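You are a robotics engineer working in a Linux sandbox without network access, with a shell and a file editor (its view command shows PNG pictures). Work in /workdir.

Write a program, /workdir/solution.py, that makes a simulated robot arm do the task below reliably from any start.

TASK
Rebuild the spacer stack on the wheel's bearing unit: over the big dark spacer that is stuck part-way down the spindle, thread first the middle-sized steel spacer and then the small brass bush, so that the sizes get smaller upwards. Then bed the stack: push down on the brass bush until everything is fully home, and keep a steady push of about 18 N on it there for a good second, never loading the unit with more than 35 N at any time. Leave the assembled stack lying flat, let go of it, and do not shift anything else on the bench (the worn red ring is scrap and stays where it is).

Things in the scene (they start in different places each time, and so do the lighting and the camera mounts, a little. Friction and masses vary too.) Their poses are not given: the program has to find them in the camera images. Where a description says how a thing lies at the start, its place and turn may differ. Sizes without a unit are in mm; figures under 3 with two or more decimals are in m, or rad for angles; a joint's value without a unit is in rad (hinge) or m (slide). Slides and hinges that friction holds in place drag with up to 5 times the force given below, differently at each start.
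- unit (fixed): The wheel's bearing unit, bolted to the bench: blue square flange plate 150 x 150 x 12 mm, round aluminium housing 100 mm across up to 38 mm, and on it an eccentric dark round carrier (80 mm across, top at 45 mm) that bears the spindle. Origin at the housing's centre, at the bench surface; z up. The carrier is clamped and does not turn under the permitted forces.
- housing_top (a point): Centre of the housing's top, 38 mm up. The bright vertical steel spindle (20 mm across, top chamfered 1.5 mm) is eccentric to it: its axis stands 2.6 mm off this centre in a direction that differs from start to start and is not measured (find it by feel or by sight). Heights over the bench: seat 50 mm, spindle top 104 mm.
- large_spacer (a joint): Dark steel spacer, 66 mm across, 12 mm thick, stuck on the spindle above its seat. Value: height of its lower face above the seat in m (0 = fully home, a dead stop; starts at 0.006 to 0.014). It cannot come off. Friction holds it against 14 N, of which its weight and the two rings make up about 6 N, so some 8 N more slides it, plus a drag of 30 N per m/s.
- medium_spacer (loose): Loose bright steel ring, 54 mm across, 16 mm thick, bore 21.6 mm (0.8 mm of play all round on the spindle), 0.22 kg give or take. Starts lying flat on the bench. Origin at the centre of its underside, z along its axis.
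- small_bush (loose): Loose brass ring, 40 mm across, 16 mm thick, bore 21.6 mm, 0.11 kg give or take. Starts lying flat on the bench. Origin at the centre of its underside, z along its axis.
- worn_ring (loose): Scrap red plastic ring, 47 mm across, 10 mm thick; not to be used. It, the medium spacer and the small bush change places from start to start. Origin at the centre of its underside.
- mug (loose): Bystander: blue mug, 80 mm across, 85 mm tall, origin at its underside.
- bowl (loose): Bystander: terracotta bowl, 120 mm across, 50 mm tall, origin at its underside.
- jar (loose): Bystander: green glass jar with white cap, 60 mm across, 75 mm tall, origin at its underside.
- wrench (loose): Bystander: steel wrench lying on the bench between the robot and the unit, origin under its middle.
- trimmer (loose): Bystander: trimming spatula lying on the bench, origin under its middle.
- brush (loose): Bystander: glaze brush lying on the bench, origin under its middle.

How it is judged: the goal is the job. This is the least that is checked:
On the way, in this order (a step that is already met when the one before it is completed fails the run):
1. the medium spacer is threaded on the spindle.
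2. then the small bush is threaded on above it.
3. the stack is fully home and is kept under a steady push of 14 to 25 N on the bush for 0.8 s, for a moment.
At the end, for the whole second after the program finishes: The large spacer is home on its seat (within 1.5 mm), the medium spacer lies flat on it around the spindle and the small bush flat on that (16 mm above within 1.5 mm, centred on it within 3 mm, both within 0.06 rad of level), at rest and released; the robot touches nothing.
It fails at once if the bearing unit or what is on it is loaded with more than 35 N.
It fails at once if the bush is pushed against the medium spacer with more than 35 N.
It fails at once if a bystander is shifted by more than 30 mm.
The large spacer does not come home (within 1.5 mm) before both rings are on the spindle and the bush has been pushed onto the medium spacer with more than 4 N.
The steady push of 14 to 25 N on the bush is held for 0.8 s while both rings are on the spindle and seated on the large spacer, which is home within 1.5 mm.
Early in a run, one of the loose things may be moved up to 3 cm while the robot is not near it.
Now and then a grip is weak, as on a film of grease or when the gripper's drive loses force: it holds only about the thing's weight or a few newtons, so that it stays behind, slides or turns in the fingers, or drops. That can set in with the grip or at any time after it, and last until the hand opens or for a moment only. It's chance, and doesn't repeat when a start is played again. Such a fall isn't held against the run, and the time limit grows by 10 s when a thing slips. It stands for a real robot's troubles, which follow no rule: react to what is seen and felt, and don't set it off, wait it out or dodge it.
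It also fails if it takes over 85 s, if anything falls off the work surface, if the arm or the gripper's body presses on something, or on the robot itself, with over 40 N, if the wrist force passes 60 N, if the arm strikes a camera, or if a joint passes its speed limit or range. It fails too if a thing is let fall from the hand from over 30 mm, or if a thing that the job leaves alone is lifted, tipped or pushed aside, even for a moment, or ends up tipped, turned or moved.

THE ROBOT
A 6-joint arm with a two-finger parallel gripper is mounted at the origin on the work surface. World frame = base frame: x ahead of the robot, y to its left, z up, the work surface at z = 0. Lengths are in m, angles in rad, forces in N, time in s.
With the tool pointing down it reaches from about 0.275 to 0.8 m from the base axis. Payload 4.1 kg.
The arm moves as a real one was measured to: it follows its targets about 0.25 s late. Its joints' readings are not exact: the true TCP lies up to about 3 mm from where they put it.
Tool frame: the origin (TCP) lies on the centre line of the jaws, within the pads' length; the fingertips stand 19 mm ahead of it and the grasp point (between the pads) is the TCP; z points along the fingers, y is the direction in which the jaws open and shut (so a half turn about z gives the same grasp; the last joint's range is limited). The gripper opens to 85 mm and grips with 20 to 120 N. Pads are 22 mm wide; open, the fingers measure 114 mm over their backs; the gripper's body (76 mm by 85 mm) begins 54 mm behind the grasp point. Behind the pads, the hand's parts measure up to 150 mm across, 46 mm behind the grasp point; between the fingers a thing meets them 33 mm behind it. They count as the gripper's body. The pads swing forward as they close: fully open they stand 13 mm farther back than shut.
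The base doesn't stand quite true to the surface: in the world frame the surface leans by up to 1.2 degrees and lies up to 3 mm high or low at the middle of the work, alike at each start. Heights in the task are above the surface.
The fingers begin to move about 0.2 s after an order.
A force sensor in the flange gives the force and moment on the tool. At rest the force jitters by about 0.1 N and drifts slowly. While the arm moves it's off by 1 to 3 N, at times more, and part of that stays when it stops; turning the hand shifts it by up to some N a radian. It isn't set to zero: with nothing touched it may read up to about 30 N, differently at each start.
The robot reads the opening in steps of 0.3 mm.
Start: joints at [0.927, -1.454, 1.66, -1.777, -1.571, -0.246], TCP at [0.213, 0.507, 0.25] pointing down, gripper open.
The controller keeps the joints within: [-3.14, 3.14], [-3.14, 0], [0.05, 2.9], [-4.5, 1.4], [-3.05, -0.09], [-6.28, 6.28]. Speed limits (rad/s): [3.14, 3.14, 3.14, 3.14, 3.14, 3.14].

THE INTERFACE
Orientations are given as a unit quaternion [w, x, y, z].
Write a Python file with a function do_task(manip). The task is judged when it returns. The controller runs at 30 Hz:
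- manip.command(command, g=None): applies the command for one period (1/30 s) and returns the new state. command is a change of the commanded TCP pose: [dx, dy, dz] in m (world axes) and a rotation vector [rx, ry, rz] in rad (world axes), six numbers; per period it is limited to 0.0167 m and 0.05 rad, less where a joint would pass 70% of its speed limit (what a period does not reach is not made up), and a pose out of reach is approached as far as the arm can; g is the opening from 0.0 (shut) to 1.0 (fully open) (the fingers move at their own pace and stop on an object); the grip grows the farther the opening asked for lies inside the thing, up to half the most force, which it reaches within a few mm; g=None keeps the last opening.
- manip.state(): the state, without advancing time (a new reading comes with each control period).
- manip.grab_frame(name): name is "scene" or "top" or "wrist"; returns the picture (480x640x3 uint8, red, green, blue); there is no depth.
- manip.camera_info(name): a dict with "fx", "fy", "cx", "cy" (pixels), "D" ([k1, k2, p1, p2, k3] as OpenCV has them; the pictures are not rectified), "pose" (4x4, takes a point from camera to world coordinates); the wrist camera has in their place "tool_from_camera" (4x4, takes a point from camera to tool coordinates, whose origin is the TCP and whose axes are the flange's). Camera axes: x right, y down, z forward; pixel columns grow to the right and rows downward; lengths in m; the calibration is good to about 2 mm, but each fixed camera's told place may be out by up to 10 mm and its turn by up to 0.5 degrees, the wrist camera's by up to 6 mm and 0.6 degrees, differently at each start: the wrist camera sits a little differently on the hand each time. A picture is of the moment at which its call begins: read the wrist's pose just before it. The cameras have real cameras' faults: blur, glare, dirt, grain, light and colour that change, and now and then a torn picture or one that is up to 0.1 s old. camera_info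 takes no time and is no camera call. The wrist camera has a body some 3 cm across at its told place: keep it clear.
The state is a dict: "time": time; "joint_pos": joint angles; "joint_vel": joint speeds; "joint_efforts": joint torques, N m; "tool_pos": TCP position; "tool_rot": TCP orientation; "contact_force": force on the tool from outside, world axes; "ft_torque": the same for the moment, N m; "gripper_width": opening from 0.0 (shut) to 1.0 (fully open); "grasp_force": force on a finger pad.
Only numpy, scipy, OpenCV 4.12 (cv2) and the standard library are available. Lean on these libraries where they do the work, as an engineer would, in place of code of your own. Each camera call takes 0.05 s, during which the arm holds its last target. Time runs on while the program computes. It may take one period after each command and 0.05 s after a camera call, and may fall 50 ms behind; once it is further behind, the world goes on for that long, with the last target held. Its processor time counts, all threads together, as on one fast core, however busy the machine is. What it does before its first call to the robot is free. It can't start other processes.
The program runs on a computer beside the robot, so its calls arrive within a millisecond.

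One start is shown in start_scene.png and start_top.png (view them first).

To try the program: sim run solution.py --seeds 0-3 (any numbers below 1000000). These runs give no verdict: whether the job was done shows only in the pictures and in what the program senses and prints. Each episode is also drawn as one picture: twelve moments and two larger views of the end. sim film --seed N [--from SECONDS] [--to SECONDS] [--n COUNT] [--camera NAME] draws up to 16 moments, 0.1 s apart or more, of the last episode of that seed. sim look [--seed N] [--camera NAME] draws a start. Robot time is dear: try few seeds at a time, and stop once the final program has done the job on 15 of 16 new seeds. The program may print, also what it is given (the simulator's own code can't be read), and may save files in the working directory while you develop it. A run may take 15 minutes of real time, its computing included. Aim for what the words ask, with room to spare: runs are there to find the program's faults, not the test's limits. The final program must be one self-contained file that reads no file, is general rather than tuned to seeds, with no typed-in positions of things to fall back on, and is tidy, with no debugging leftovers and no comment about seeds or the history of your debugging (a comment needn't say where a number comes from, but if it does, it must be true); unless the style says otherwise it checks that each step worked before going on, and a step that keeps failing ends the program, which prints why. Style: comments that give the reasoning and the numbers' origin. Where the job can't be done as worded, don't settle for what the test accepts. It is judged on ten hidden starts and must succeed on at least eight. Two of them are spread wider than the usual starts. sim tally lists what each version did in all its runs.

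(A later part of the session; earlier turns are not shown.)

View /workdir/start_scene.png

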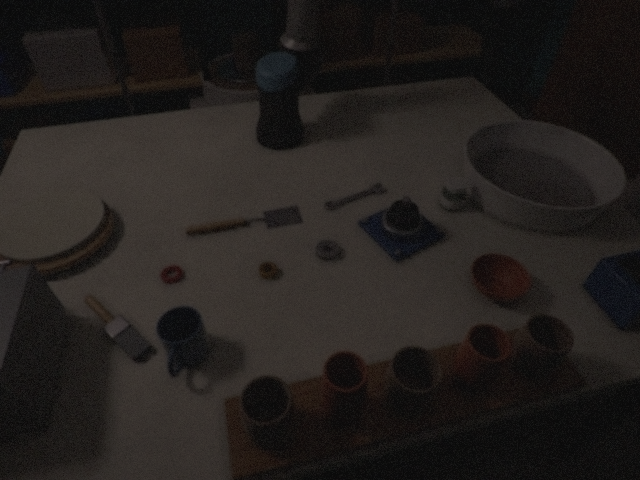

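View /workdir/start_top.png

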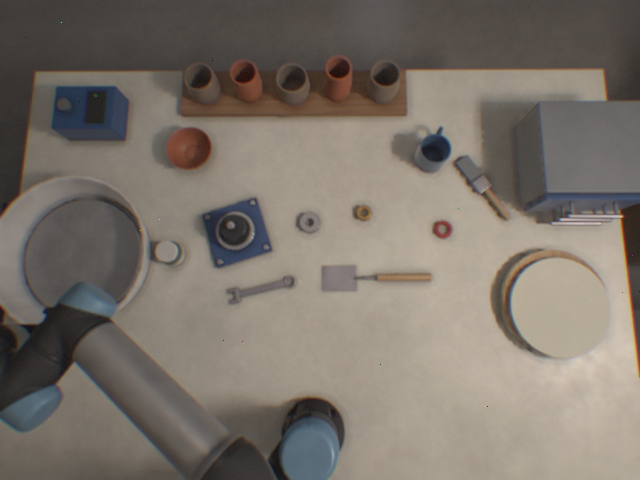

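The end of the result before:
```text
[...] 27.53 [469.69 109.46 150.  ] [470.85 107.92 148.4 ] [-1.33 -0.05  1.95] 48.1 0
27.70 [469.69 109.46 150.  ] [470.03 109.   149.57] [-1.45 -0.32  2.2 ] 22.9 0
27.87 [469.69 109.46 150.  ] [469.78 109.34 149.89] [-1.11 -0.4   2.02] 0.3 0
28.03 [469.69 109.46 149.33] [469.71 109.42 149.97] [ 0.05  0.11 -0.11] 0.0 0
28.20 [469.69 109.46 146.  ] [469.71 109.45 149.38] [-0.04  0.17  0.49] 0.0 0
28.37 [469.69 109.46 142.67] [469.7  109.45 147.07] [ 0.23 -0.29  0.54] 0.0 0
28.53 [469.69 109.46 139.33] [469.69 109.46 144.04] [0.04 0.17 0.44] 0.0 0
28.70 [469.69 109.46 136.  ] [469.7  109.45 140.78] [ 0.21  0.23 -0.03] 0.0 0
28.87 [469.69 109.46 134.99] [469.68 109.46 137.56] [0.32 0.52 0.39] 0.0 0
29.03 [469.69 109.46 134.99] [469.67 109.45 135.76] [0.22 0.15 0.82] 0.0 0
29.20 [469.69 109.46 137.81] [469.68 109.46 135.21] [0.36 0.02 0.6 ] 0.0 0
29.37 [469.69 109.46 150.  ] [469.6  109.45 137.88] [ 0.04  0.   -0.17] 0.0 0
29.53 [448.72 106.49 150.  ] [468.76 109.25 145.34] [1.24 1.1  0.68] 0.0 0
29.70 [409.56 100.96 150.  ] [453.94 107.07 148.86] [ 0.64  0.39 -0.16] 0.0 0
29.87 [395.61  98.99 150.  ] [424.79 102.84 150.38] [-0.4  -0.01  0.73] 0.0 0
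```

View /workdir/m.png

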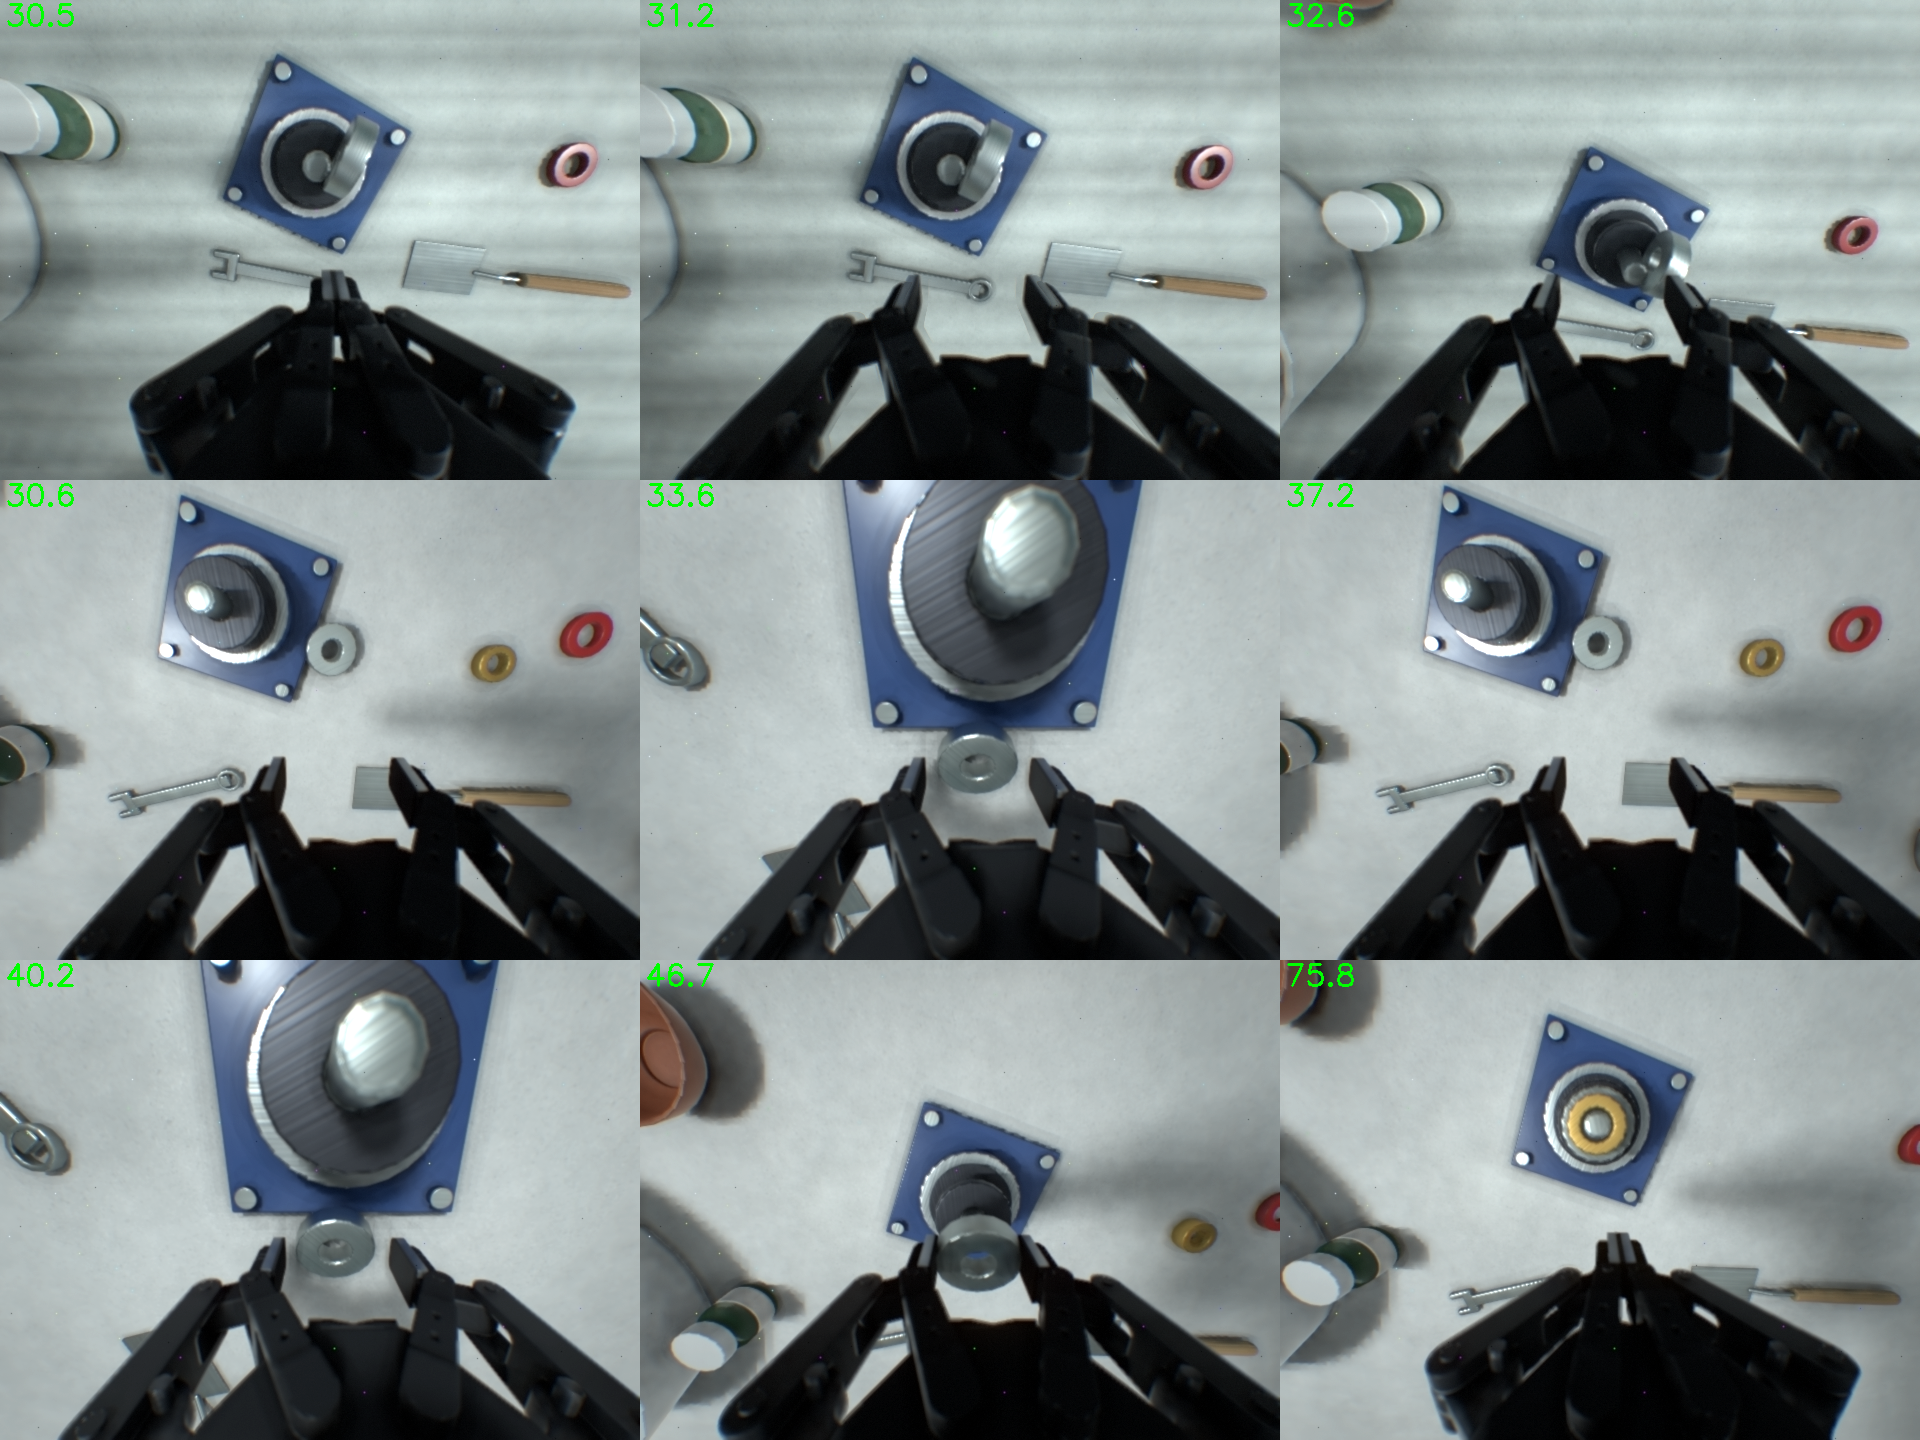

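```bash
cd /workdir; python3 - <<'E'
s=open('solution.py').read()
def rep(a,b):
    global s
    assert s.count(a)==1,a
    s=s.replace(a,b)
def between(a,b,new):
    global s
    i=s.index(a); j=s.index(b,i) if b else len(s)
    s=s[:i]+new+s[j:]
between("            start = np.r_[top - THICK * UP, 0, 0]\n            fits","            if score * quality",'''            pose, quality = self.fit_lying([view], ring, top)
''')
rep('''    def find_near(''','''    def fit_lying(self, views, ring, top):
        """Fit a loose ring whose top face is centred near top, trying the ways it may lie."""
        # The bench's lean puts a ring up to some 5 mm above or below the unit's foot.
        fits = [fit_ring(views, ring, np.r_[top + (dz - THICK) * UP, 0, 0], height=0.002)
                for dz in (0.0, -0.004, 0.004)]
        if ring in self.dropped:    # it may also lie on the 12 mm flange, or lean on its edge
            for tilt in [np.zeros(3), *(0.3 * RADIAL[::8])]:
                underside = top + 0.008 * UP - Rotation.from_rotvec(tilt).apply(THICK * UP)
                fits.append(fit_ring(views, ring, np.r_[underside, tilt[:2]], tilt=0.1))
        return best_fit(fits)

    def find_near(''')
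rep('''        """Look for the ring round about a place. Returns its pose and the view, or None."""''','''        """Look for the ring round about a place. Returns its top's centre and the view, or None."""''')
rep("            pose, quality = self.fit_lying([view], ring, top)\n","            _, quality = self.fit_lying([view], ring, top)\n")
rep("up to 0.17\n                return pose, view","up to 0.17\n                return top, view")
rep("def pick(self, ring, pose, above):","def pick(self, ring, top, above):")
rep("grasp_yaw(above, ring, pose[:3] + THICK * UP, self.spindle)","grasp_yaw(above, ring, top, self.spindle)")
rep("        close = pose[:3] + (tip_reach(opening) + THICK + 0.010) * UP\n","        close = top + (tip_reach(opening) + (0.024 if ring in self.dropped else 0.013)) * UP\n")
between("        tilt = 0.1 if ring in self.dropped","        _, quality = fit_ring([view], ring, pose)","        pose, _ = self.fit_lying([above, view], ring, top)\n")
rep("if quality < SEEN:","if quality < 0.3:")
rep("SEEN = 0.3\n","")
rep('''        report(arm, f"bench felt {1e3 * (underside - pose[2]):.1f}")\n''',"")
between('        report(self.arm, f"in the hand','        if better >',"")
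rep('''        return pose[:3] - view.tool[:3, 3], pose[4]''','''        report(self.arm, f"{ring.name} sits {in_mm(pose[:3] - start[:3])} from where it should "
                         f"in the hand, tilted {pose[4]:.2f} rad, fit {quality:.2f}")
        return pose[:3] - view.tool[:3, 3], pose[4]''')
between('        report(arm, f"first contact','        # A slow landing',"")
between('        report(arm, f"landed','        return contact if',"")
rep("        self.aim = aim\n","")
rep('''        report(self.arm, f"contrast {np.round(contrast,2)}")\n''',"")
rep("            pose, view = found or self.locate(ring)","            top, view = found or self.locate(ring)")
rep("self.pick(ring, pose, view)","self.pick(ring, top, view)")
rep("                arm.back_off()\n                if arm.held:","                if arm.target[2] < arm.pos[2]:\n                    arm.back_off()\n                if arm.held:")
between("                    tops = spot_ring(view","                elif self.threaded",'''                    top = self.spindle + THICK * UP
                    spots = spot_ring(view, ring, top, 0.13, 0.001, 1, farthest=0.012)
                    found = spots[0][0] if spots else top, view
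''')
rep("np.array([0.52, 0.0, THICK]), (0.28, 0.5)","np.array([0.53, 0.0, THICK]), (0.3, 0.55)")
open('solution.py','w').write(s)
E
cat solution.py; awk 'length>100' solution.py
```

```bash
cd /workdir; cat solution.py harness.py > dev.py; sim run dev.py --seeds 100-105 | grep -v drawn
```

```text
"""Rebuild the spacer stack on the bearing unit and bed it.

1. The top camera finds the unit and the rings, good to a centimetre or two.
2. The wrist camera sees the unit from several poses. One fit gives both the spindle's place and
   the camera's true seat on the hand; a fingertip touch on the spindle fixes the height.
3. Each ring is measured on the bench, gripped, measured again in the hand, threaded with the
   hand yielding to side forces, and checked by sight. A lost ring is looked for and fetched again.
4. The fingertips straddle the spindle and press the bush home under force control.

Lengths are in m, angles in rad, forces in N. "Task" in a comment means the task's description.
"""
from collections import namedtuple
from contextlib import suppress

import cv2
import numpy as np
from scipy.optimize import least_squares
from scipy.spatial.transform import Rotation

# Sizes from the task; heights are above the bench.
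Ring = namedtuple("Ring", "name radius colour")
SPACER = Ring("medium spacer", 0.027, "steel")
BUSH = Ring("small bush", 0.020, "brass")
THICK, BORE = 0.016, 0.0108                 # both rings: thickness and bore radius
HOUSING_R, HOUSING_Z = 0.050, 0.038
CARRIER_R, CARRIER_Z = 0.040, 0.045
SPINDLE_R, SPINDLE_Z = 0.010, 0.104
LARGE_R, LARGE_TOP = 0.033, 0.062           # large spacer; its top when home is 50 + 12 mm up
STUCK_MAX = 0.014                           # it starts at most this far above home
MUG_Z = 0.085
FULL_OPENING = 0.085
BEVEL = 0.0003          # rounded rims show this far inside their size, as fitted to pictures
DT = 1 / 30
LAG = 0.25                                  # the arm follows its target this late

TRAVEL_Z = 0.150        # TCP height at which a held ring clears the spindle by some 25 mm
TIP_GAP = 0.002         # fingertips stay this far above a ring's underside
JAW_GAP = 0.006         # room on each side of a ring between the open pads
TOUCH = 2.5             # contact threshold; the force wanders by up to 1 N in slow moves
YIELD = 0.0002          # m/s per N. With the measured 16 N/mm and the lag, about critical damping
PUSH = 18.0
UP = np.array([0.0, 0.0, 1.0])


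Place = namedtuple("Place", "pos rot")


class Failure(Exception):
    """The job cannot go on."""


class Retry(Exception):
    """This try at a ring went wrong; look again and repeat it."""


def in_mm(point):
    return "(" + ", ".join(f"{1e3 * value:.1f}" for value in point) + ") mm"


def report(arm, text):
    print(f"[{arm.state['time']:5.1f} s] {text}")


# ---------------------------------------------------------------- arm

def hand_down(yaw):
    """Fingers down, with the camera's side of the hand facing the direction yaw."""
    return Rotation.from_euler("xz", [np.pi, yaw])


def heading(yaw):
    return np.array([np.cos(yaw), np.sin(yaw), 0.0])


def at_height(point, z):
    return np.array([point[0], point[1], z])


def within_reach(point):
    """The task gives a reach of about 0.275 to 0.8 m from the base axis."""
    radius = np.hypot(point[0], point[1])
    return at_height(point * np.clip(radius, 0.29, 0.795) / radius, point[2])


def tip_reach(opening):
    """How far the fingertips stand ahead of the TCP.

    The pads swing on an arc, taken to be of a 57.5 mm link that stands upright at 11 mm opening.
    That gives the task's 19 mm when shut and 13 mm less when open, and agreed with touches
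    on the bench to about 0.5 mm.
    """
    return np.sqrt(0.0575 ** 2 - (opening / 2 - 0.0055) ** 2) - 0.0382


class Arm:
    """Keeps the commanded pose, since the controller takes only changes of it."""

    def __init__(self, manip):
        self.manip = manip
        self.state = manip.state()
        self.target = self.pos.copy()
        self.rot = self.turn
        self.bias = np.zeros(3)
        self.held = None

    @property
    def pos(self):
        return np.asarray(self.state["tool_pos"])

    @property
    def turn(self):
        return Rotation.from_quat(self.state["tool_rot"], scalar_first=True)

    @property
    def force(self):
        return self.state["contact_force"] - self.bias

    @property
    def opening(self):
        return self.state["gripper_width"] * FULL_OPENING

    def step(self, target=None, rot=None, opening=None):
        """One control period. Raises Retry the moment a held ring has left the pads."""
        target = self.target if target is None else np.array(target)
        rot = self.rot if rot is None else rot
        change = np.r_[target - self.target, (rot * self.rot.inv()).as_rotvec()]
        grip = None if opening is None else opening / FULL_OPENING
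        self.state = self.manip.command(change, grip)
        self.target, self.rot = target, rot
        # A firm grip reads up to 4 mm under the ring's size; empty pads close to 10 mm under it.
        if self.held and self.opening < 2 * self.held.radius - 0.008:
            self.held = None
            raise Retry("it slipped out of the fingers")

    def wait(self, seconds, opening=None):
        for _ in range(round(seconds / DT)):
            self.step(opening=opening)

    def settle(self):
        """Wait until the arm has come to rest, at its target or, failing that, anywhere."""
        for i in range(45):
            arrived = np.linalg.norm(self.pos - self.target) < 0.0003 or i * DT > 3 * LAG
            if arrived and np.abs(self.state["joint_vel"]).max() < 0.015:
                return
            self.step()

    def tare(self):
        """The sensor's offset changes with every move, so it is zeroed before each contact."""
        readings = []
        for _ in range(5):
            self.step()
            readings.append(self.state["contact_force"])
        self.bias = np.mean(readings, axis=0)

    def move(self, goal, rot=None, speed=0.4, opening=None, settle=True):
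        """Straight move with a cosine speed profile, bent where it would leave the arm's reach."""
        goal, rot = within_reach(goal), self.rot if rot is None else rot
        start, first = self.target, self.rot
        turn = (rot * first.inv()).as_rotvec()
        length = np.linalg.norm(goal - start)
        swing = np.arctan2(goal[1], goal[0]) - np.arctan2(start[1], start[0])
        # What the controller cuts off is not made up, so stay under its limits: 0.5 m/s, 1.5 rad/s,
        # and 2.2 rad/s for the last joint, which also has to undo the base's swing.
        seconds = np.pi / 2 * max(length / speed, np.linalg.norm(turn) / 1.3,
                                  abs(turn[2] - swing) / 1.7)
        seconds = max(seconds, np.sqrt(length / 0.35), 0.15)    # accelerations up to 1.7 m/s^2
        count = int(np.ceil(seconds / DT))
        for i in range(1, count + 1):
            share = (1 - np.cos(np.pi * i / count)) / 2
            self.step(within_reach(start + share * (goal - start)),
                      Rotation.from_rotvec(share * turn) * first, opening)
        if settle:
            self.settle()

    def resync(self):
        """At rest and touching nothing: if the controller did cut a move short, take note."""
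        if (np.linalg.norm(self.pos - self.target) > 0.001
                or (self.rot * self.turn.inv()).magnitude() > 0.005):
            self.target, self.rot = self.pos.copy(), self.turn

    def rise(self, z=TRAVEL_Z, speed=0.25):
        if self.target[2] < z:
            self.move(at_height(self.target, z), speed=speed, settle=False)

    def back_off(self, lift=0.0005):
        """The target runs ahead of the arm; pulling it back at once keeps the force peak low."""
        goal = self.pos + lift * UP
        for _ in range(4):
            self.step(self.target + np.clip(goal - self.target, -0.008, 0.008))

    def feel_down(self, floor, speed, slow=None, compliant=False):
        """Lower the TCP to the height floor. Returns the height of first contact, or None.

        With slow = (height, speed), it has slowed to that speed by that height. A compliant hand
        gives way to side forces, so that a ring follows the spindle.
        """
        for _ in range(round(12 / DT)):
            force = self.force
            if force[2] > TOUCH or np.linalg.norm(force) > 5 * TOUCH:
                height = self.pos[2]
                self.back_off()
                return height
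            if self.pos[2] < floor + 0.0004:
                return None
            rate = speed
            if slow:    # judged by the target, which leads the arm by LAG
                rate = np.clip(slow[1] + (self.target[2] - slow[0]) / LAG, slow[1], speed)
            target = self.target - rate * DT * UP
            target[2] = max(target[2], floor)
            if compliant:
                target[:2] += 2 * YIELD * DT * side_force(force)
            self.step(target)
        raise Failure("the arm does not follow its target")


def side_force(force):
    """The horizontal force, less a 1 N dead band for the sensor's wander."""
    size = np.linalg.norm(force[:2])
    return force[:2] * max(0.0, 1 - 1.0 / max(size, 1e-6))


# ---------------------------------------------------------------- pictures

def pose_matrix(rot, pos):
    matrix = np.eye(4)
    matrix[:3, :3], matrix[:3, 3] = rot.as_matrix(), pos
    return matrix


class View:
    """A picture taken at rest. The median of three frames drops torn ones and calms the grain."""

    def __init__(self, arm, camera, mount=None):
        self.info = arm.manip.camera_info(camera)
        frames = [arm.manip.grab_frame(camera) for _ in range(3)]
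        state = arm.manip.state()
        low, high = np.minimum(*frames[:2]), np.maximum(*frames[:2])
        self.image = np.clip(frames[2], low, high).astype(np.float32)
        self.tool = pose_matrix(Rotation.from_quat(state["tool_rot"], scalar_first=True),
                                state["tool_pos"])
        self.pose = np.asarray(self.info["pose"]) if mount is None else self.tool @ mount

    @property
    def eye(self):
        return self.pose[:3, 3]

    def project(self, points):
        local = (points - self.eye) @ self.pose[:3, :3]
        x, y = local[..., 0] / local[..., 2], local[..., 1] / local[..., 2]
        k1, k2, p1, p2, k3 = self.info["D"]
        r2 = x * x + y * y
        gain = 1 + r2 * (k1 + r2 * (k2 + r2 * k3))
        u = x * gain + 2 * p1 * x * y + p2 * (r2 + 2 * x * x)
        v = y * gain + 2 * p2 * x * y + p1 * (r2 + 2 * y * y)
        return np.stack([u * self.info["fx"] + self.info["cx"],
                         v * self.info["fy"] + self.info["cy"]], axis=-1)

    def sample(self, pixels):
        return cv2.remap(self.image, pixels.astype(np.float32), None, cv2.INTER_CUBIC,
                         borderMode=cv2.BORDER_REPLICATE).clip(0, 255)


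class Plan:
    """A view redrawn on a level plane, so that circles at that height have their true size."""

    def __init__(self, view, centre, half, cell):
        self.cell = cell
        steps = [np.arange(-h, h + cell / 2, cell) for h in np.broadcast_to(half, 2)]
        dx, dy = np.meshgrid(*steps)
        self.points = np.stack([dx, dy, np.zeros_like(dx)], axis=-1) + centre
        self.image = view.sample(view.project(self.points))
        # Logarithms turn changes of lighting into offsets; the 10 quiets the grain in the dark.
        self.log = np.log(cv2.GaussianBlur(self.image, (0, 0), 0.9) + 10)
        gx, gy = (cv2.Sobel(self.log, cv2.CV_32F, *d, scale=1 / 8) for d in ((1, 0), (0, 1)))
        energy = (gx * gx + gy * gy).sum(axis=2)
        scale = energy + 6 * np.median(energy) + 1e-4       # the median is the bare bench's grain
        self.edges = energy / scale
        # Doubled edge angles do not care which side is brighter, which varies for bright steel.
        self.cos2 = (gx * gx - gy * gy).sum(axis=2) / scale
        self.sin2 = (2 * gx * gy).sum(axis=2) / scale
        # Colour is judged against the bench round about, which cancels the light's colour.
        small = cv2.resize(self.image, None, fx=cell / 0.008, fy=cell / 0.008,
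                           interpolation=cv2.INTER_AREA).astype(np.uint8)
        bench = cv2.resize(cv2.medianBlur(small, 31), dx.shape[::-1]).astype(np.float32)
        self.tint = self.log - np.log(bench + 10)

    def _polar(self, radius):
        n = int(radius / self.cell) + 3
        y, x = np.mgrid[-n:n + 1, -n:n + 1]
        return np.hypot(x, y) * self.cell, np.arctan2(y, x)

    def circle(self, radius):
        """For each cell, how fully (0 to 1) a circle about it is lined with edges."""
        distance, angle = self._polar(radius)
        weight = np.exp(-0.5 * ((distance - radius) / (0.8 * self.cell)) ** 2)
        weight /= weight.sum()
        return np.maximum(cv2.filter2D(self.cos2, -1, weight * np.cos(2 * angle))
                          + cv2.filter2D(self.sin2, -1, weight * np.sin(2 * angle)), 0)

    def colours(self, inner, outer):
        """Mean log ratios red/green and green/blue over an annulus about each cell."""
        distance, _ = self._polar(outer)
        band = ((distance >= inner) & (distance <= outer)).astype(np.float32)
        mean = cv2.filter2D(self.tint, -1, band / band.sum())
        return mean[..., 0] - mean[..., 1], mean[..., 1] - mean[..., 2]

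    def distance_to(self, point):
        return np.linalg.norm(self.points[..., :2] - point[:2], axis=-1)

    def peaks(self, score, least, count=1):
        """Up to count (place, score) pairs above least, best first."""
        found = []
        while len(found) < count and score.max() > least:
            place = self.points[np.unravel_index(score.argmax(), score.shape)]
            found.append((place, score.max()))
            score = score * (self.distance_to(place) > 0.025)
        return found


def spot_unit(view, centre, half, cell):
    """The housing's centre: two nested circles with the blue flange round them."""
    plan = Plan(view, at_height(centre, (HOUSING_Z + CARRIER_Z) / 2), half, cell)
    red_green, green_blue = plan.colours(0.055, 0.070)
    blueness = np.clip(-(red_green + green_blue) / 0.3, 0, 1)
    found = plan.peaks(np.sqrt(plan.circle(HOUSING_R) * plan.circle(CARRIER_R)) * blueness, 0.15)
    if not found:
        raise Failure("the bearing unit is not to be seen")
    return found[0][0]


def spot_ring(view, ring, centre, half, cell, count, spindle=None, farthest=np.inf):
    """Likely places of the ring's top face at the height of centre, with their scores."""
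    plan = Plan(view, centre, half, cell)
    red_green, green_blue = plan.colours(BORE + 0.002, ring.radius - 0.003)
    # Seen from the top camera in 48 starts, (red/green, green/blue) was near (0, -0.03) for
    # steel, (0.17, 0.38) for brass and (0.65, -0.03) for the scrap ring.
    if ring.colour == "brass":
        right_colour = green_blue > np.maximum(0.12, 0.8 * red_green)
    else:
        right_colour = (np.abs(red_green) < 0.17) & (np.abs(green_blue + 0.05) < 0.2)
    # The visible hole is a little smaller than the bore, as the bore's wall shows.
    score = np.sqrt(plan.circle(ring.radius) * plan.circle(BORE - 0.0008)) * right_colour
< truncated lines 343-571 >
... Failure("the wrist camera cannot make out the spindle")
        self.mount = mount

        # The camera's height may be 6 mm out, so the shut fingertips feel for the spindle's top.
        expected = spindle[2] + tip_reach(0.0)
        arm.move(at_height(spindle, expected + 0.011))
        arm.tare()
        touched = arm.feel_down(expected - 0.011, 0.007)
        if touched is None:
            raise Failure("the fingertips did not find the spindle where it was seen")
        self.spindle = spindle + (touched - expected) * UP
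        self.mount[2, 3] -= touched - expected
        report(arm, f"spindle top at {in_mm(self.spindle)}, fit {quality:.2f}")

    def fit_lying(self, views, ring, top):
        """Fit a loose ring whose top face is centred near top, trying the ways it may lie."""
        # The bench's lean puts a ring up to some 5 mm above or below the unit's foot.
        fits = [fit_ring(views, ring, np.r_[top + (dz - THICK) * UP, 0, 0], height=0.002)
                for dz in (0.0, -0.004, 0.004)]
        if ring in self.dropped:    # it may also lie on the 12 mm flange, or lean on its edge
            for tilt in [np.zeros(3), *(0.3 * RADIAL[::8])]:
                underside = top + 0.008 * UP - Rotation.from_rotvec(tilt).apply(THICK * UP)
                fits.append(fit_ring(views, ring, np.r_[underside, tilt[:2]], tilt=0.1))
        return best_fit(fits)

    def find_near(self, ring, place):
        """Look for the ring round about a place. Returns its top's centre and the view, or None."""
        self.arm.rise()
        view = self.look_down_on(place, TRAVEL_Z, opening=2 * (ring.radius + JAW_GAP))
        centre = at_height(place, self.bench + THICK)
        for top, score in spot_ring(view, ring, centre, 0.14, 0.001, 2, self.spindle):
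            if np.linalg.norm(top - centre) > 0.04:
                view = self.look_down_on(top, TRAVEL_Z)
            _, quality = self.fit_lying([view], ring, top)
            if score * quality > 0.21:      # in trials, rings gave 0.3 or more, clutter up to 0.17
                return top, view
        return None

    def locate(self, ring):
        """Try the places known for the ring, then ask the top camera anew."""
        for afresh in (False, True):
            if afresh:      # folded in and swung aside, the arm hides none of the search area
                self.arm.rise()
                self.arm.move(np.array([0.1, 0.35, 0.25]), hand_down(0))
                self.overview([ring])
            for place in self.hints[ring]:
                found = self.find_near(ring, place)
                if found:
                    return found
        raise Failure(f"the {ring.name} is nowhere to be seen")

    def pick(self, ring, top, above):
        """Grip the ring seen in the view above; returns the TCP's height over its underside."""
        arm = self.arm
        yaw = grasp_yaw(above, ring, top, self.spindle)
        opening = 2 * (ring.radius + JAW_GAP)
        # The pads swing forward as they close, so the height is set for the closed grip.
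        height = TIP_GAP + tip_reach(2 * ring.radius - 0.003)
        close = top + (tip_reach(opening) + (0.024 if ring in self.dropped else 0.013)) * UP
        arm.move(at_height(close, max(close[2], TRAVEL_Z - 0.02)), hand_down(yaw), opening=opening,
                 settle=False)
        arm.move(close)
        # A second, slanting view: it shows that the ring is still there, and how high it lies.
        view = self.look()
        pose, _ = self.fit_lying([above, view], ring, top)
        _, quality = fit_ring([view], ring, pose)
        report(arm, f"{ring.name} at {in_mm(pose[:3])}, fit {quality:.2f}, "
                    f"hand turned {np.degrees(yaw):.0f} deg")
        if quality < 0.3:
            raise Retry("the close view does not agree with the first")

        # Sight gives the height to some 2 mm only, so the open fingertips feel for the bench.
        arm.move(at_height(pose, arm.target[2]), settle=False)
        arm.tare()
        level = pose[2] + tip_reach(opening)
        touched = arm.feel_down(level - 0.005, 0.03, slow=(level + 0.004, 0.007))
        if touched is not None and touched > level + 0.009:
            raise Retry("the fingers met something on the way down")
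        underside = pose[2] if touched is None else touched - tip_reach(opening)
        arm.move(at_height(arm.target, underside + height), settle=False)
        arm.wait(0.15)
        arm.wait(0.55, opening=2 * ring.radius - 0.010)
        if abs(arm.opening - 2 * ring.radius + 0.002) > 0.005:
            raise Retry(f"the grip measures {1e3 * arm.opening:.0f} mm")
        arm.held = ring
        return height

    def measure_in_hand(self, ring, height):
        """Where the held ring is relative to the TCP, and its tilt about the jaws' axis."""
        view = self.look()
        jaws = view.tool[:3, 1]
        start = np.r_[view.tool[:3, 3] - height * UP, 0, 0]
        # One view gives the range poorly, so the height felt at the pick is used. It is given
        # up only for a clearly better fit that a slip can explain: slid down, or well turned.
        pose, quality = fit_ring([view], ring, start, height=0.0002, jaws=jaws)
        moved, better = best_fit(
            fit_ring([view], ring, start + [0, 0, slide, 0, tilt], tilt=0.05, jaws=jaws)
            for slide in (0, -0.006) for tilt in (0, 0.3, -0.3))
        if better > quality + 0.06 and (moved[2] < start[2] - 0.0025 or abs(moved[4]) > 0.15):
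            pose, quality = moved, better
        if quality < 0.25:
            raise Retry("it does not sit properly in the hand")
        report(self.arm, f"{ring.name} sits {in_mm(pose[:3] - start[:3])} from where it should "
                         f"in the hand, tilted {pose[4]:.2f} rad, fit {quality:.2f}")
        return pose[:3] - view.tool[:3, 3], pose[4]

    def ease_in(self, contact):
        """Press lightly and give way sideways, so that the chamfer leads the ring in."""
        arm = self.arm
        heights = []        # of the TCP, while in contact
        while arm.pos[2] > contact - 0.0035:
            force, target = arm.force, arm.target.copy()
            if force[2] > TOUCH:
                # The servo is a spring of 16 N/mm, so a target 0.35 mm ahead presses with 6 N.
                target[2] = arm.pos[2] - 0.00035
                heights.append(arm.pos[2])
            else:
                target[2] -= 0.004 * DT
            target[:2] += 3 * YIELD * DT * side_force(force)
            arm.step(target)
            # A ring that does not sink 0.1 mm in half a second stands on the flat of the tip.
            if len(heights) > 90 or len(heights) > 20 and heights[-16] - heights[-1] < 0.0001:
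                return False
        return True

    def lower_on(self, tip, home):
        """Lower the ring onto the stack. Returns the height at which it is blocked, or None.

        At the TCP heights tip and home, its underside meets the spindle and the bedded stack.
        """
        arm = self.arm
        contact = arm.feel_down(tip - 0.003, 0.02, slow=(tip + 0.002, 0.005))
        if contact is not None and not self.ease_in(contact):
            return contact
        # A slow landing, so that the large spacer is not driven home before its time.
        highest = home + STUCK_MAX
        contact = arm.feel_down(home, 0.02, slow=(highest + 0.002, 0.005), compliant=True)
        return contact if contact is not None and contact > highest + 0.005 else None

    def thread(self, ring, height, rest):
        """Carry the held ring to the spindle and set it down; rest is its height when home."""
        arm = self.arm
        over = self.spindle + (height + 0.016) * UP
        arm.rise(over[2])
        arm.move(over, hand_down(0))
        grip, tilt = self.measure_in_hand(ring, height)
        if abs(tilt) > 0.06:    # the play allows 0.1 rad; more than half of that is levelled out
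            level = Rotation.from_euler("y", -tilt)
            grip = level.apply(grip)
            arm.move(over + 0.005 * UP, level * arm.rot)
        arm.tare()
        # Feeling for the bore's walls showed that the aim by sight lies 0.7 mm too far along x.
        aim = self.spindle - grip - 0.0007 * heading(0)
        # Play and chamfer catch 2.3 mm of error. Should that not do, feel round the first try,
        # first along x, in which the slanting view of the held ring is least sure.
        for offset in [np.zeros(3), *(0.003 * heading(k * np.pi / 3) for k in (3, 0, 2, 5, 1, 4))]:
            arm.move(at_height(aim + offset, arm.target[2]), settle=False)
            blocked = self.lower_on(aim[2], self.bench + rest - grip[2])
            if blocked is None:
                return
            report(arm, f"{ring.name} does not pass the spindle's tip; trying beside")
            aim[2] = max(aim[2], blocked)
            arm.move(at_height(arm.pos, aim[2] + 0.004), settle=False)
        raise Retry("the bore does not find the spindle")

    def release(self, ring):
        self.arm.held = None
        self.arm.wait(0.45, opening=2 * (ring.radius + JAW_GAP))

    def put_back(self, place):
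        """Lay a badly held ring down where it was picked up, the one place known to be free."""
        arm = self.arm
        arm.rise()
        arm.move(at_height(place.pos, TRAVEL_Z), place.rot, settle=False)
        arm.move(place.pos + 0.03 * UP)
        arm.tare()
        arm.feel_down(place.pos[2] - TIP_GAP, 0.02, slow=(place.pos[2] + 0.012, 0.007))

    def perched(self):
        """Whether a ring stands on the spindle's tip; the shut fingertips feel for it."""
        arm = self.arm
        arm.rise()
        arm.move(at_height(self.spindle, TRAVEL_Z), hand_down(0), opening=0.0)
        arm.tare()
        # A perched ring's top is 16 mm above the tip, that of a threaded bush at most 4 mm.
        found = arm.feel_down(self.spindle[2] + tip_reach(0.0) + 0.011, 0.02) is not None
        arm.rise()
        return found

    def threaded(self, view, ring, rest):
        """Whether the view from above shows the ring round the spindle."""
        plan = Plan(view, at_height(self.spindle, self.bench + rest + 0.010 + THICK), 0.06, 0.001)
        radius = plan.distance_to(self.spindle)
        face = plan.log[(radius > BORE + 0.003) & (radius < ring.radius - 0.002)]
        below = plan.log[(radius > ring.radius + 0.002) & (radius < ring.radius + 0.004)]
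        contrast = np.median(face, axis=0) - np.median(below, axis=0)
        # Steel is brighter than the dark spacer under it, and brass yellower than the steel:
        # in trials by 0.47 or more with the ring there, and by at most 0.11 without it.
        return (contrast[0] - contrast[2] if ring.colour == "brass" else contrast.mean()) > 0.27

    def fit_on(self, ring, rest):
        """Bring the ring onto the stack, where its underside is rest above the bench when home."""
        arm, found = self.arm, None
        for _ in range(5):
            top, view = found or self.locate(ring)
            found = origin = None
            try:
                height = self.pick(ring, top, view)
                origin = Place(arm.target, arm.rot)
                self.thread(ring, height, rest)
            except Retry as reason:
                report(arm, f"{ring.name}: {reason}")
                if arm.target[2] < arm.pos[2]:
                    arm.back_off()
                if arm.held:
                    with suppress(Retry):
                        self.put_back(origin)
            self.release(ring)
            # Whatever became of the ring, it is most likely under the hand.
            self.hints[ring] = [arm.pos]
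            if origin:
                self.dropped.add(ring)
            if np.linalg.norm((arm.pos - self.spindle)[:2]) < 0.04:
                perched = self.perched()
                view = self.look_down_on(self.spindle, TRAVEL_Z)
                if perched:
                    top = self.spindle + THICK * UP
                    spots = spot_ring(view, ring, top, 0.13, 0.001, 1, farthest=0.012)
                    found = spots[0][0] if spots else top, view
                elif self.threaded(view, ring, rest):
                    report(arm, f"{ring.name} is on the spindle")
                    return
        raise Failure(f"the {ring.name} would not go on in five tries")

    def push(self, force, home, seconds):
        """Push until the force has been steady and the stack at rest for so long."""
        arm = self.arm
        still = []      # TCP heights since the force came within 2 N of the wanted one
        for _ in range(round(20 / DT)):
            # While home is far, a hard stop is not to be feared and the gain may be higher.
            gain = YIELD * (2.5 if arm.pos[2] > home + 0.003 else 1)
            rate = min(gain * (force - arm.force[2]), 0.006)
            arm.step(arm.target + DT * np.r_[YIELD * side_force(arm.force), -rate])
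            if arm.pos[2] < home - 0.004:
                raise Failure("the fingertips went past the height of home")
            still = still + [arm.pos[2]] if abs(arm.force[2] - force) < 2 else []
            count = round(seconds / DT)
            if len(still) >= count and still[-count] - still[-1] < 0.0002:
                return
        raise Failure("the push does not steady")

    def press(self):
        """Bed the stack, with a fingertip on the bush on either side of the spindle."""
        arm = self.arm
        opening = 0.025     # 2.5 mm clear of the spindle, and 7.5 mm of each tip on the bush
        home = self.bench + LARGE_TOP + 2 * THICK + tip_reach(opening)
        arm.move(at_height(self.spindle, home + STUCK_MAX + 0.010), hand_down(0), opening=opening)
        arm.tare()
        if arm.feel_down(home - 0.003, 0.02, slow=(home + STUCK_MAX + 0.001, 0.008)) is None:
            raise Failure("the fingertips find no bush to push on")
        self.push(PUSH, home, 1.5)
        if arm.pos[2] > home + 0.001:   # a stiff spacer: push harder, yet well short of 35 N
            self.push(28.0, home, 0.5)
            self.push(PUSH, home, 1.5)
        force, gap = arm.force[2], arm.pos[2] - home
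        arm.rise(speed=0.1)
        arm.settle()
        if gap > 0.0015:
            raise Failure(f"the stack sticks {1e3 * gap:.1f} mm above home")
        report(arm, f"done: held {force:.1f} N with the stack {1e3 * gap:.1f} mm from home")

    def run(self):
        self.survey(self.overview([SPACER, BUSH]))
        self.fit_on(SPACER, LARGE_TOP)
        self.fit_on(BUSH, LARGE_TOP + THICK)
        self.press()


def do_task(manip):
    job = Job(manip)
    try:
        job.run()
    except Failure as reason:
        report(job.arm, f"giving up: {reason}")
    values, quality = fit_outline(views, outline, np.r_[housing, SPINDLE_Z, housing, offset, 0, 0, 0],
            self.hints[ring] = [top for top, _ in spot_ring(view, ring, centre, half, 0.002, 3, unit)]
```

```text
seed 100: ran (62.98 s, 1.07 s of it while the program computed)
  peaks (forces smoothed over 0.04 s; joint_speed as a share of its limit): {'wrist_N': 17.9, 'joint_speed': 0.42}
  printed:
    [ 11.5 s] spindle top at (668.3, 178.5, 105.8) mm, fit 0.79
    [ 16.2 s] medium spacer at (686.5, -122.3, 2.9) mm, fit 0.37, hand turned -50 deg
    [ 22.6 s] medium spacer sits (-0.4, 1.3, 0.0) mm from where it should in the hand, tilted 0.00 rad, fit 0.54
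    [ 31.9 s] medium spacer is on the spindle
    [ 36.7 s] small bush at (599.9, -333.0, -0.5) mm, fit 0.52, hand turned -10 deg
    [ 43.8 s] small bush sits (-1.2, 1.0, 0.0) mm from where it should in the hand, tilted 0.00 rad, fit 0.54
    [ 52.2 s] small bush is on the spindle
    [ 61.7 s] done: held 17.6 N with the stack -0.3 mm from home
    /workdir/d/r_22154869.pkl
seed 101: ran (72.35 s, 1.6 s of it while the program computed)
  peaks (forces smoothed over 0.04 s; joint_speed as a share of its limit): {'wrist_N': 22.46, 'joint_speed': 0.43}
  printed:
    [ 11.5 s] spindle top at (527.7, 148.7, 105.3) mm, fit 0.82
    [ 17.0 s] medium spacer at (636.7, -224.4, -1.0) mm, fit 0.59, hand turned -80 deg
    [ 20.9 s] medium spacer: it slipped out of the fingers
    [ 27.2 s] medium spacer at (636.9, -223.9, -1.4) mm, fit 0.60, hand turned -80 deg
    [ 34.3 s] medium spacer sits (-0.1, 0.1, 0.0) mm from where it should in the hand, tilted 0.01 rad, fit 0.62
    [ 43.0 s] medium spacer is on the spindle
    [ 47.3 s] small bush at (428.3, -227.1, -0.2) mm, fit 0.55, hand turned 0 deg
    [ 53.9 s] small bush sits (-0.5, 0.2, -0.0) mm from where it should in the hand, tilted -0.00 rad, fit 0.68
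    [ 61.8 s] small bush is on the spindle
    [ 71.0 s] done: held 17.6 N with the stack -0.2 mm from home
    /workdir/d/r_22157023.pkl
seed 102: ran (57.54 s, 1.06 s of it while the program computed)
  peaks (forces smoothed over 0.04 s; joint_speed as a share of its limit): {'wrist_N': 19.62, 'joint_speed': 0.41}
  printed:
    [ 10.5 s] spindle top at (423.9, 33.1, 104.3) mm, fit 0.73
    [ 14.1 s] medium spacer at (521.0, -109.9, 1.4) mm, fit 0.58, hand turned -20 deg
    [ 19.8 s] medium spacer sits (-0.9, 0.8, -0.0) mm from where it should in the hand, tilted -0.00 rad, fit 0.57
    [ 29.3 s] medium spacer is on the spindle
    [ 33.0 s] small bush at (431.6, -150.6, 1.6) mm, fit 0.57, hand turned -30 deg
    [ 38.8 s] small bush sits (-1.1, 0.6, -0.0) mm from where it should in the hand, tilted 0.00 rad, fit 0.59
    [ 47.5 s] small bush is on the spindle
    [ 56.2 s] done: held 18.0 N with the stack -0.2 mm from home
    /workdir/d/r_22154371.pkl
seed 103: ran (59.88 s, 1.07 s of it while the program computed)
  peaks (forces smoothed over 0.04 s; joint_speed as a share of its limit): {'wrist_N': 18.87, 'joint_speed': 0.41}
  printed:
    [ 11.5 s] spindle top at (440.5, -6.6, 104.1) mm, fit 0.79
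    [ 15.1 s] medium spacer at (541.5, -107.4, -2.1) mm, fit 0.47, hand turned -30 deg
    [ 20.3 s] medium spacer sits (1.1, 0.3, -0.1) mm from where it should in the hand, tilted -0.00 rad, fit 0.60
    [ 30.4 s] medium spacer is on the spindle
    [ 34.5 s] small bush at (616.0, -268.7, -1.9) mm, fit 0.47, hand turned -30 deg
    [ 40.5 s] small bush sits (0.1, 0.3, -0.0) mm from where it should in the hand, tilted -0.00 rad, fit 0.64
    [ 49.9 s] small bush is on the spindle
    [ 58.6 s] done: held 17.9 N with the stack -0.2 mm from home
    /workdir/d/r_22154991.pkl
seed 104: ran (63.84 s, 1.09 s of it while the program computed)
  peaks (forces smoothed over 0.04 s; joint_speed as a share of its limit): {'wrist_N': 17.88, 'joint_speed': 0.42}
  printed:
    [ 11.5 s] spindle top at (572.2, 115.3, 105.1) mm, fit 0.78
    [ 17.1 s] medium spacer at (384.0, -415.9, -2.5) mm, fit 0.45, hand turned 40 deg
    [ 24.5 s] medium spacer sits (0.2, 0.6, -0.0) mm from where it should in the hand, tilted -0.00 rad, fit 0.58
    [ 33.5 s] medium spacer is on the spindle
    [ 38.5 s] small bush at (594.0, -188.7, 0.8) mm, fit 0.62, hand turned -80 deg
    [ 45.2 s] small bush sits (-1.1, 0.6, 0.0) mm from where it should in the hand, tilted 0.00 rad, fit 0.67
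    [ 53.4 s] small bush is on the spindle
    [ 62.5 s] done: held 17.5 N with the stack -0.2 mm from home
    /workdir/d/r_22161592.pkl
seed 105: ran (62.7 s, 1.08 s of it while the program computed)
  peaks (forces smoothed over 0.04 s; joint_speed as a share of its limit): {'wrist_N': 18.48, 'joint_speed': 0.45}
  printed:
    [ 11.2 s] spindle top at (499.8, 127.9, 105.1) mm, fit 0.78
    [ 17.0 s] medium spacer at (529.7, -424.8, -2.5) mm, fit 0.60, hand turned 60 deg
    [ 24.2 s] medium spacer sits (-0.6, 0.1, -2.7) mm from where it should in the hand, tilted -0.01 rad, fit 0.63
    [ 34.0 s] medium spacer is on the spindle
    [ 37.6 s] small bush at (540.5, -51.0, 1.7) mm, fit 0.63, hand turned 30 deg
    [ 43.4 s] small bush sits (-0.9, 0.0, -0.0) mm from where it should in the hand, tilted -0.00 rad, fit 0.56
    [ 52.5 s] small bush is on the spindle
    [ 61.4 s] done: held 17.8 N with the stack -0.2 mm from home
    /workdir/d/r_22162178.pkl
6 run
```

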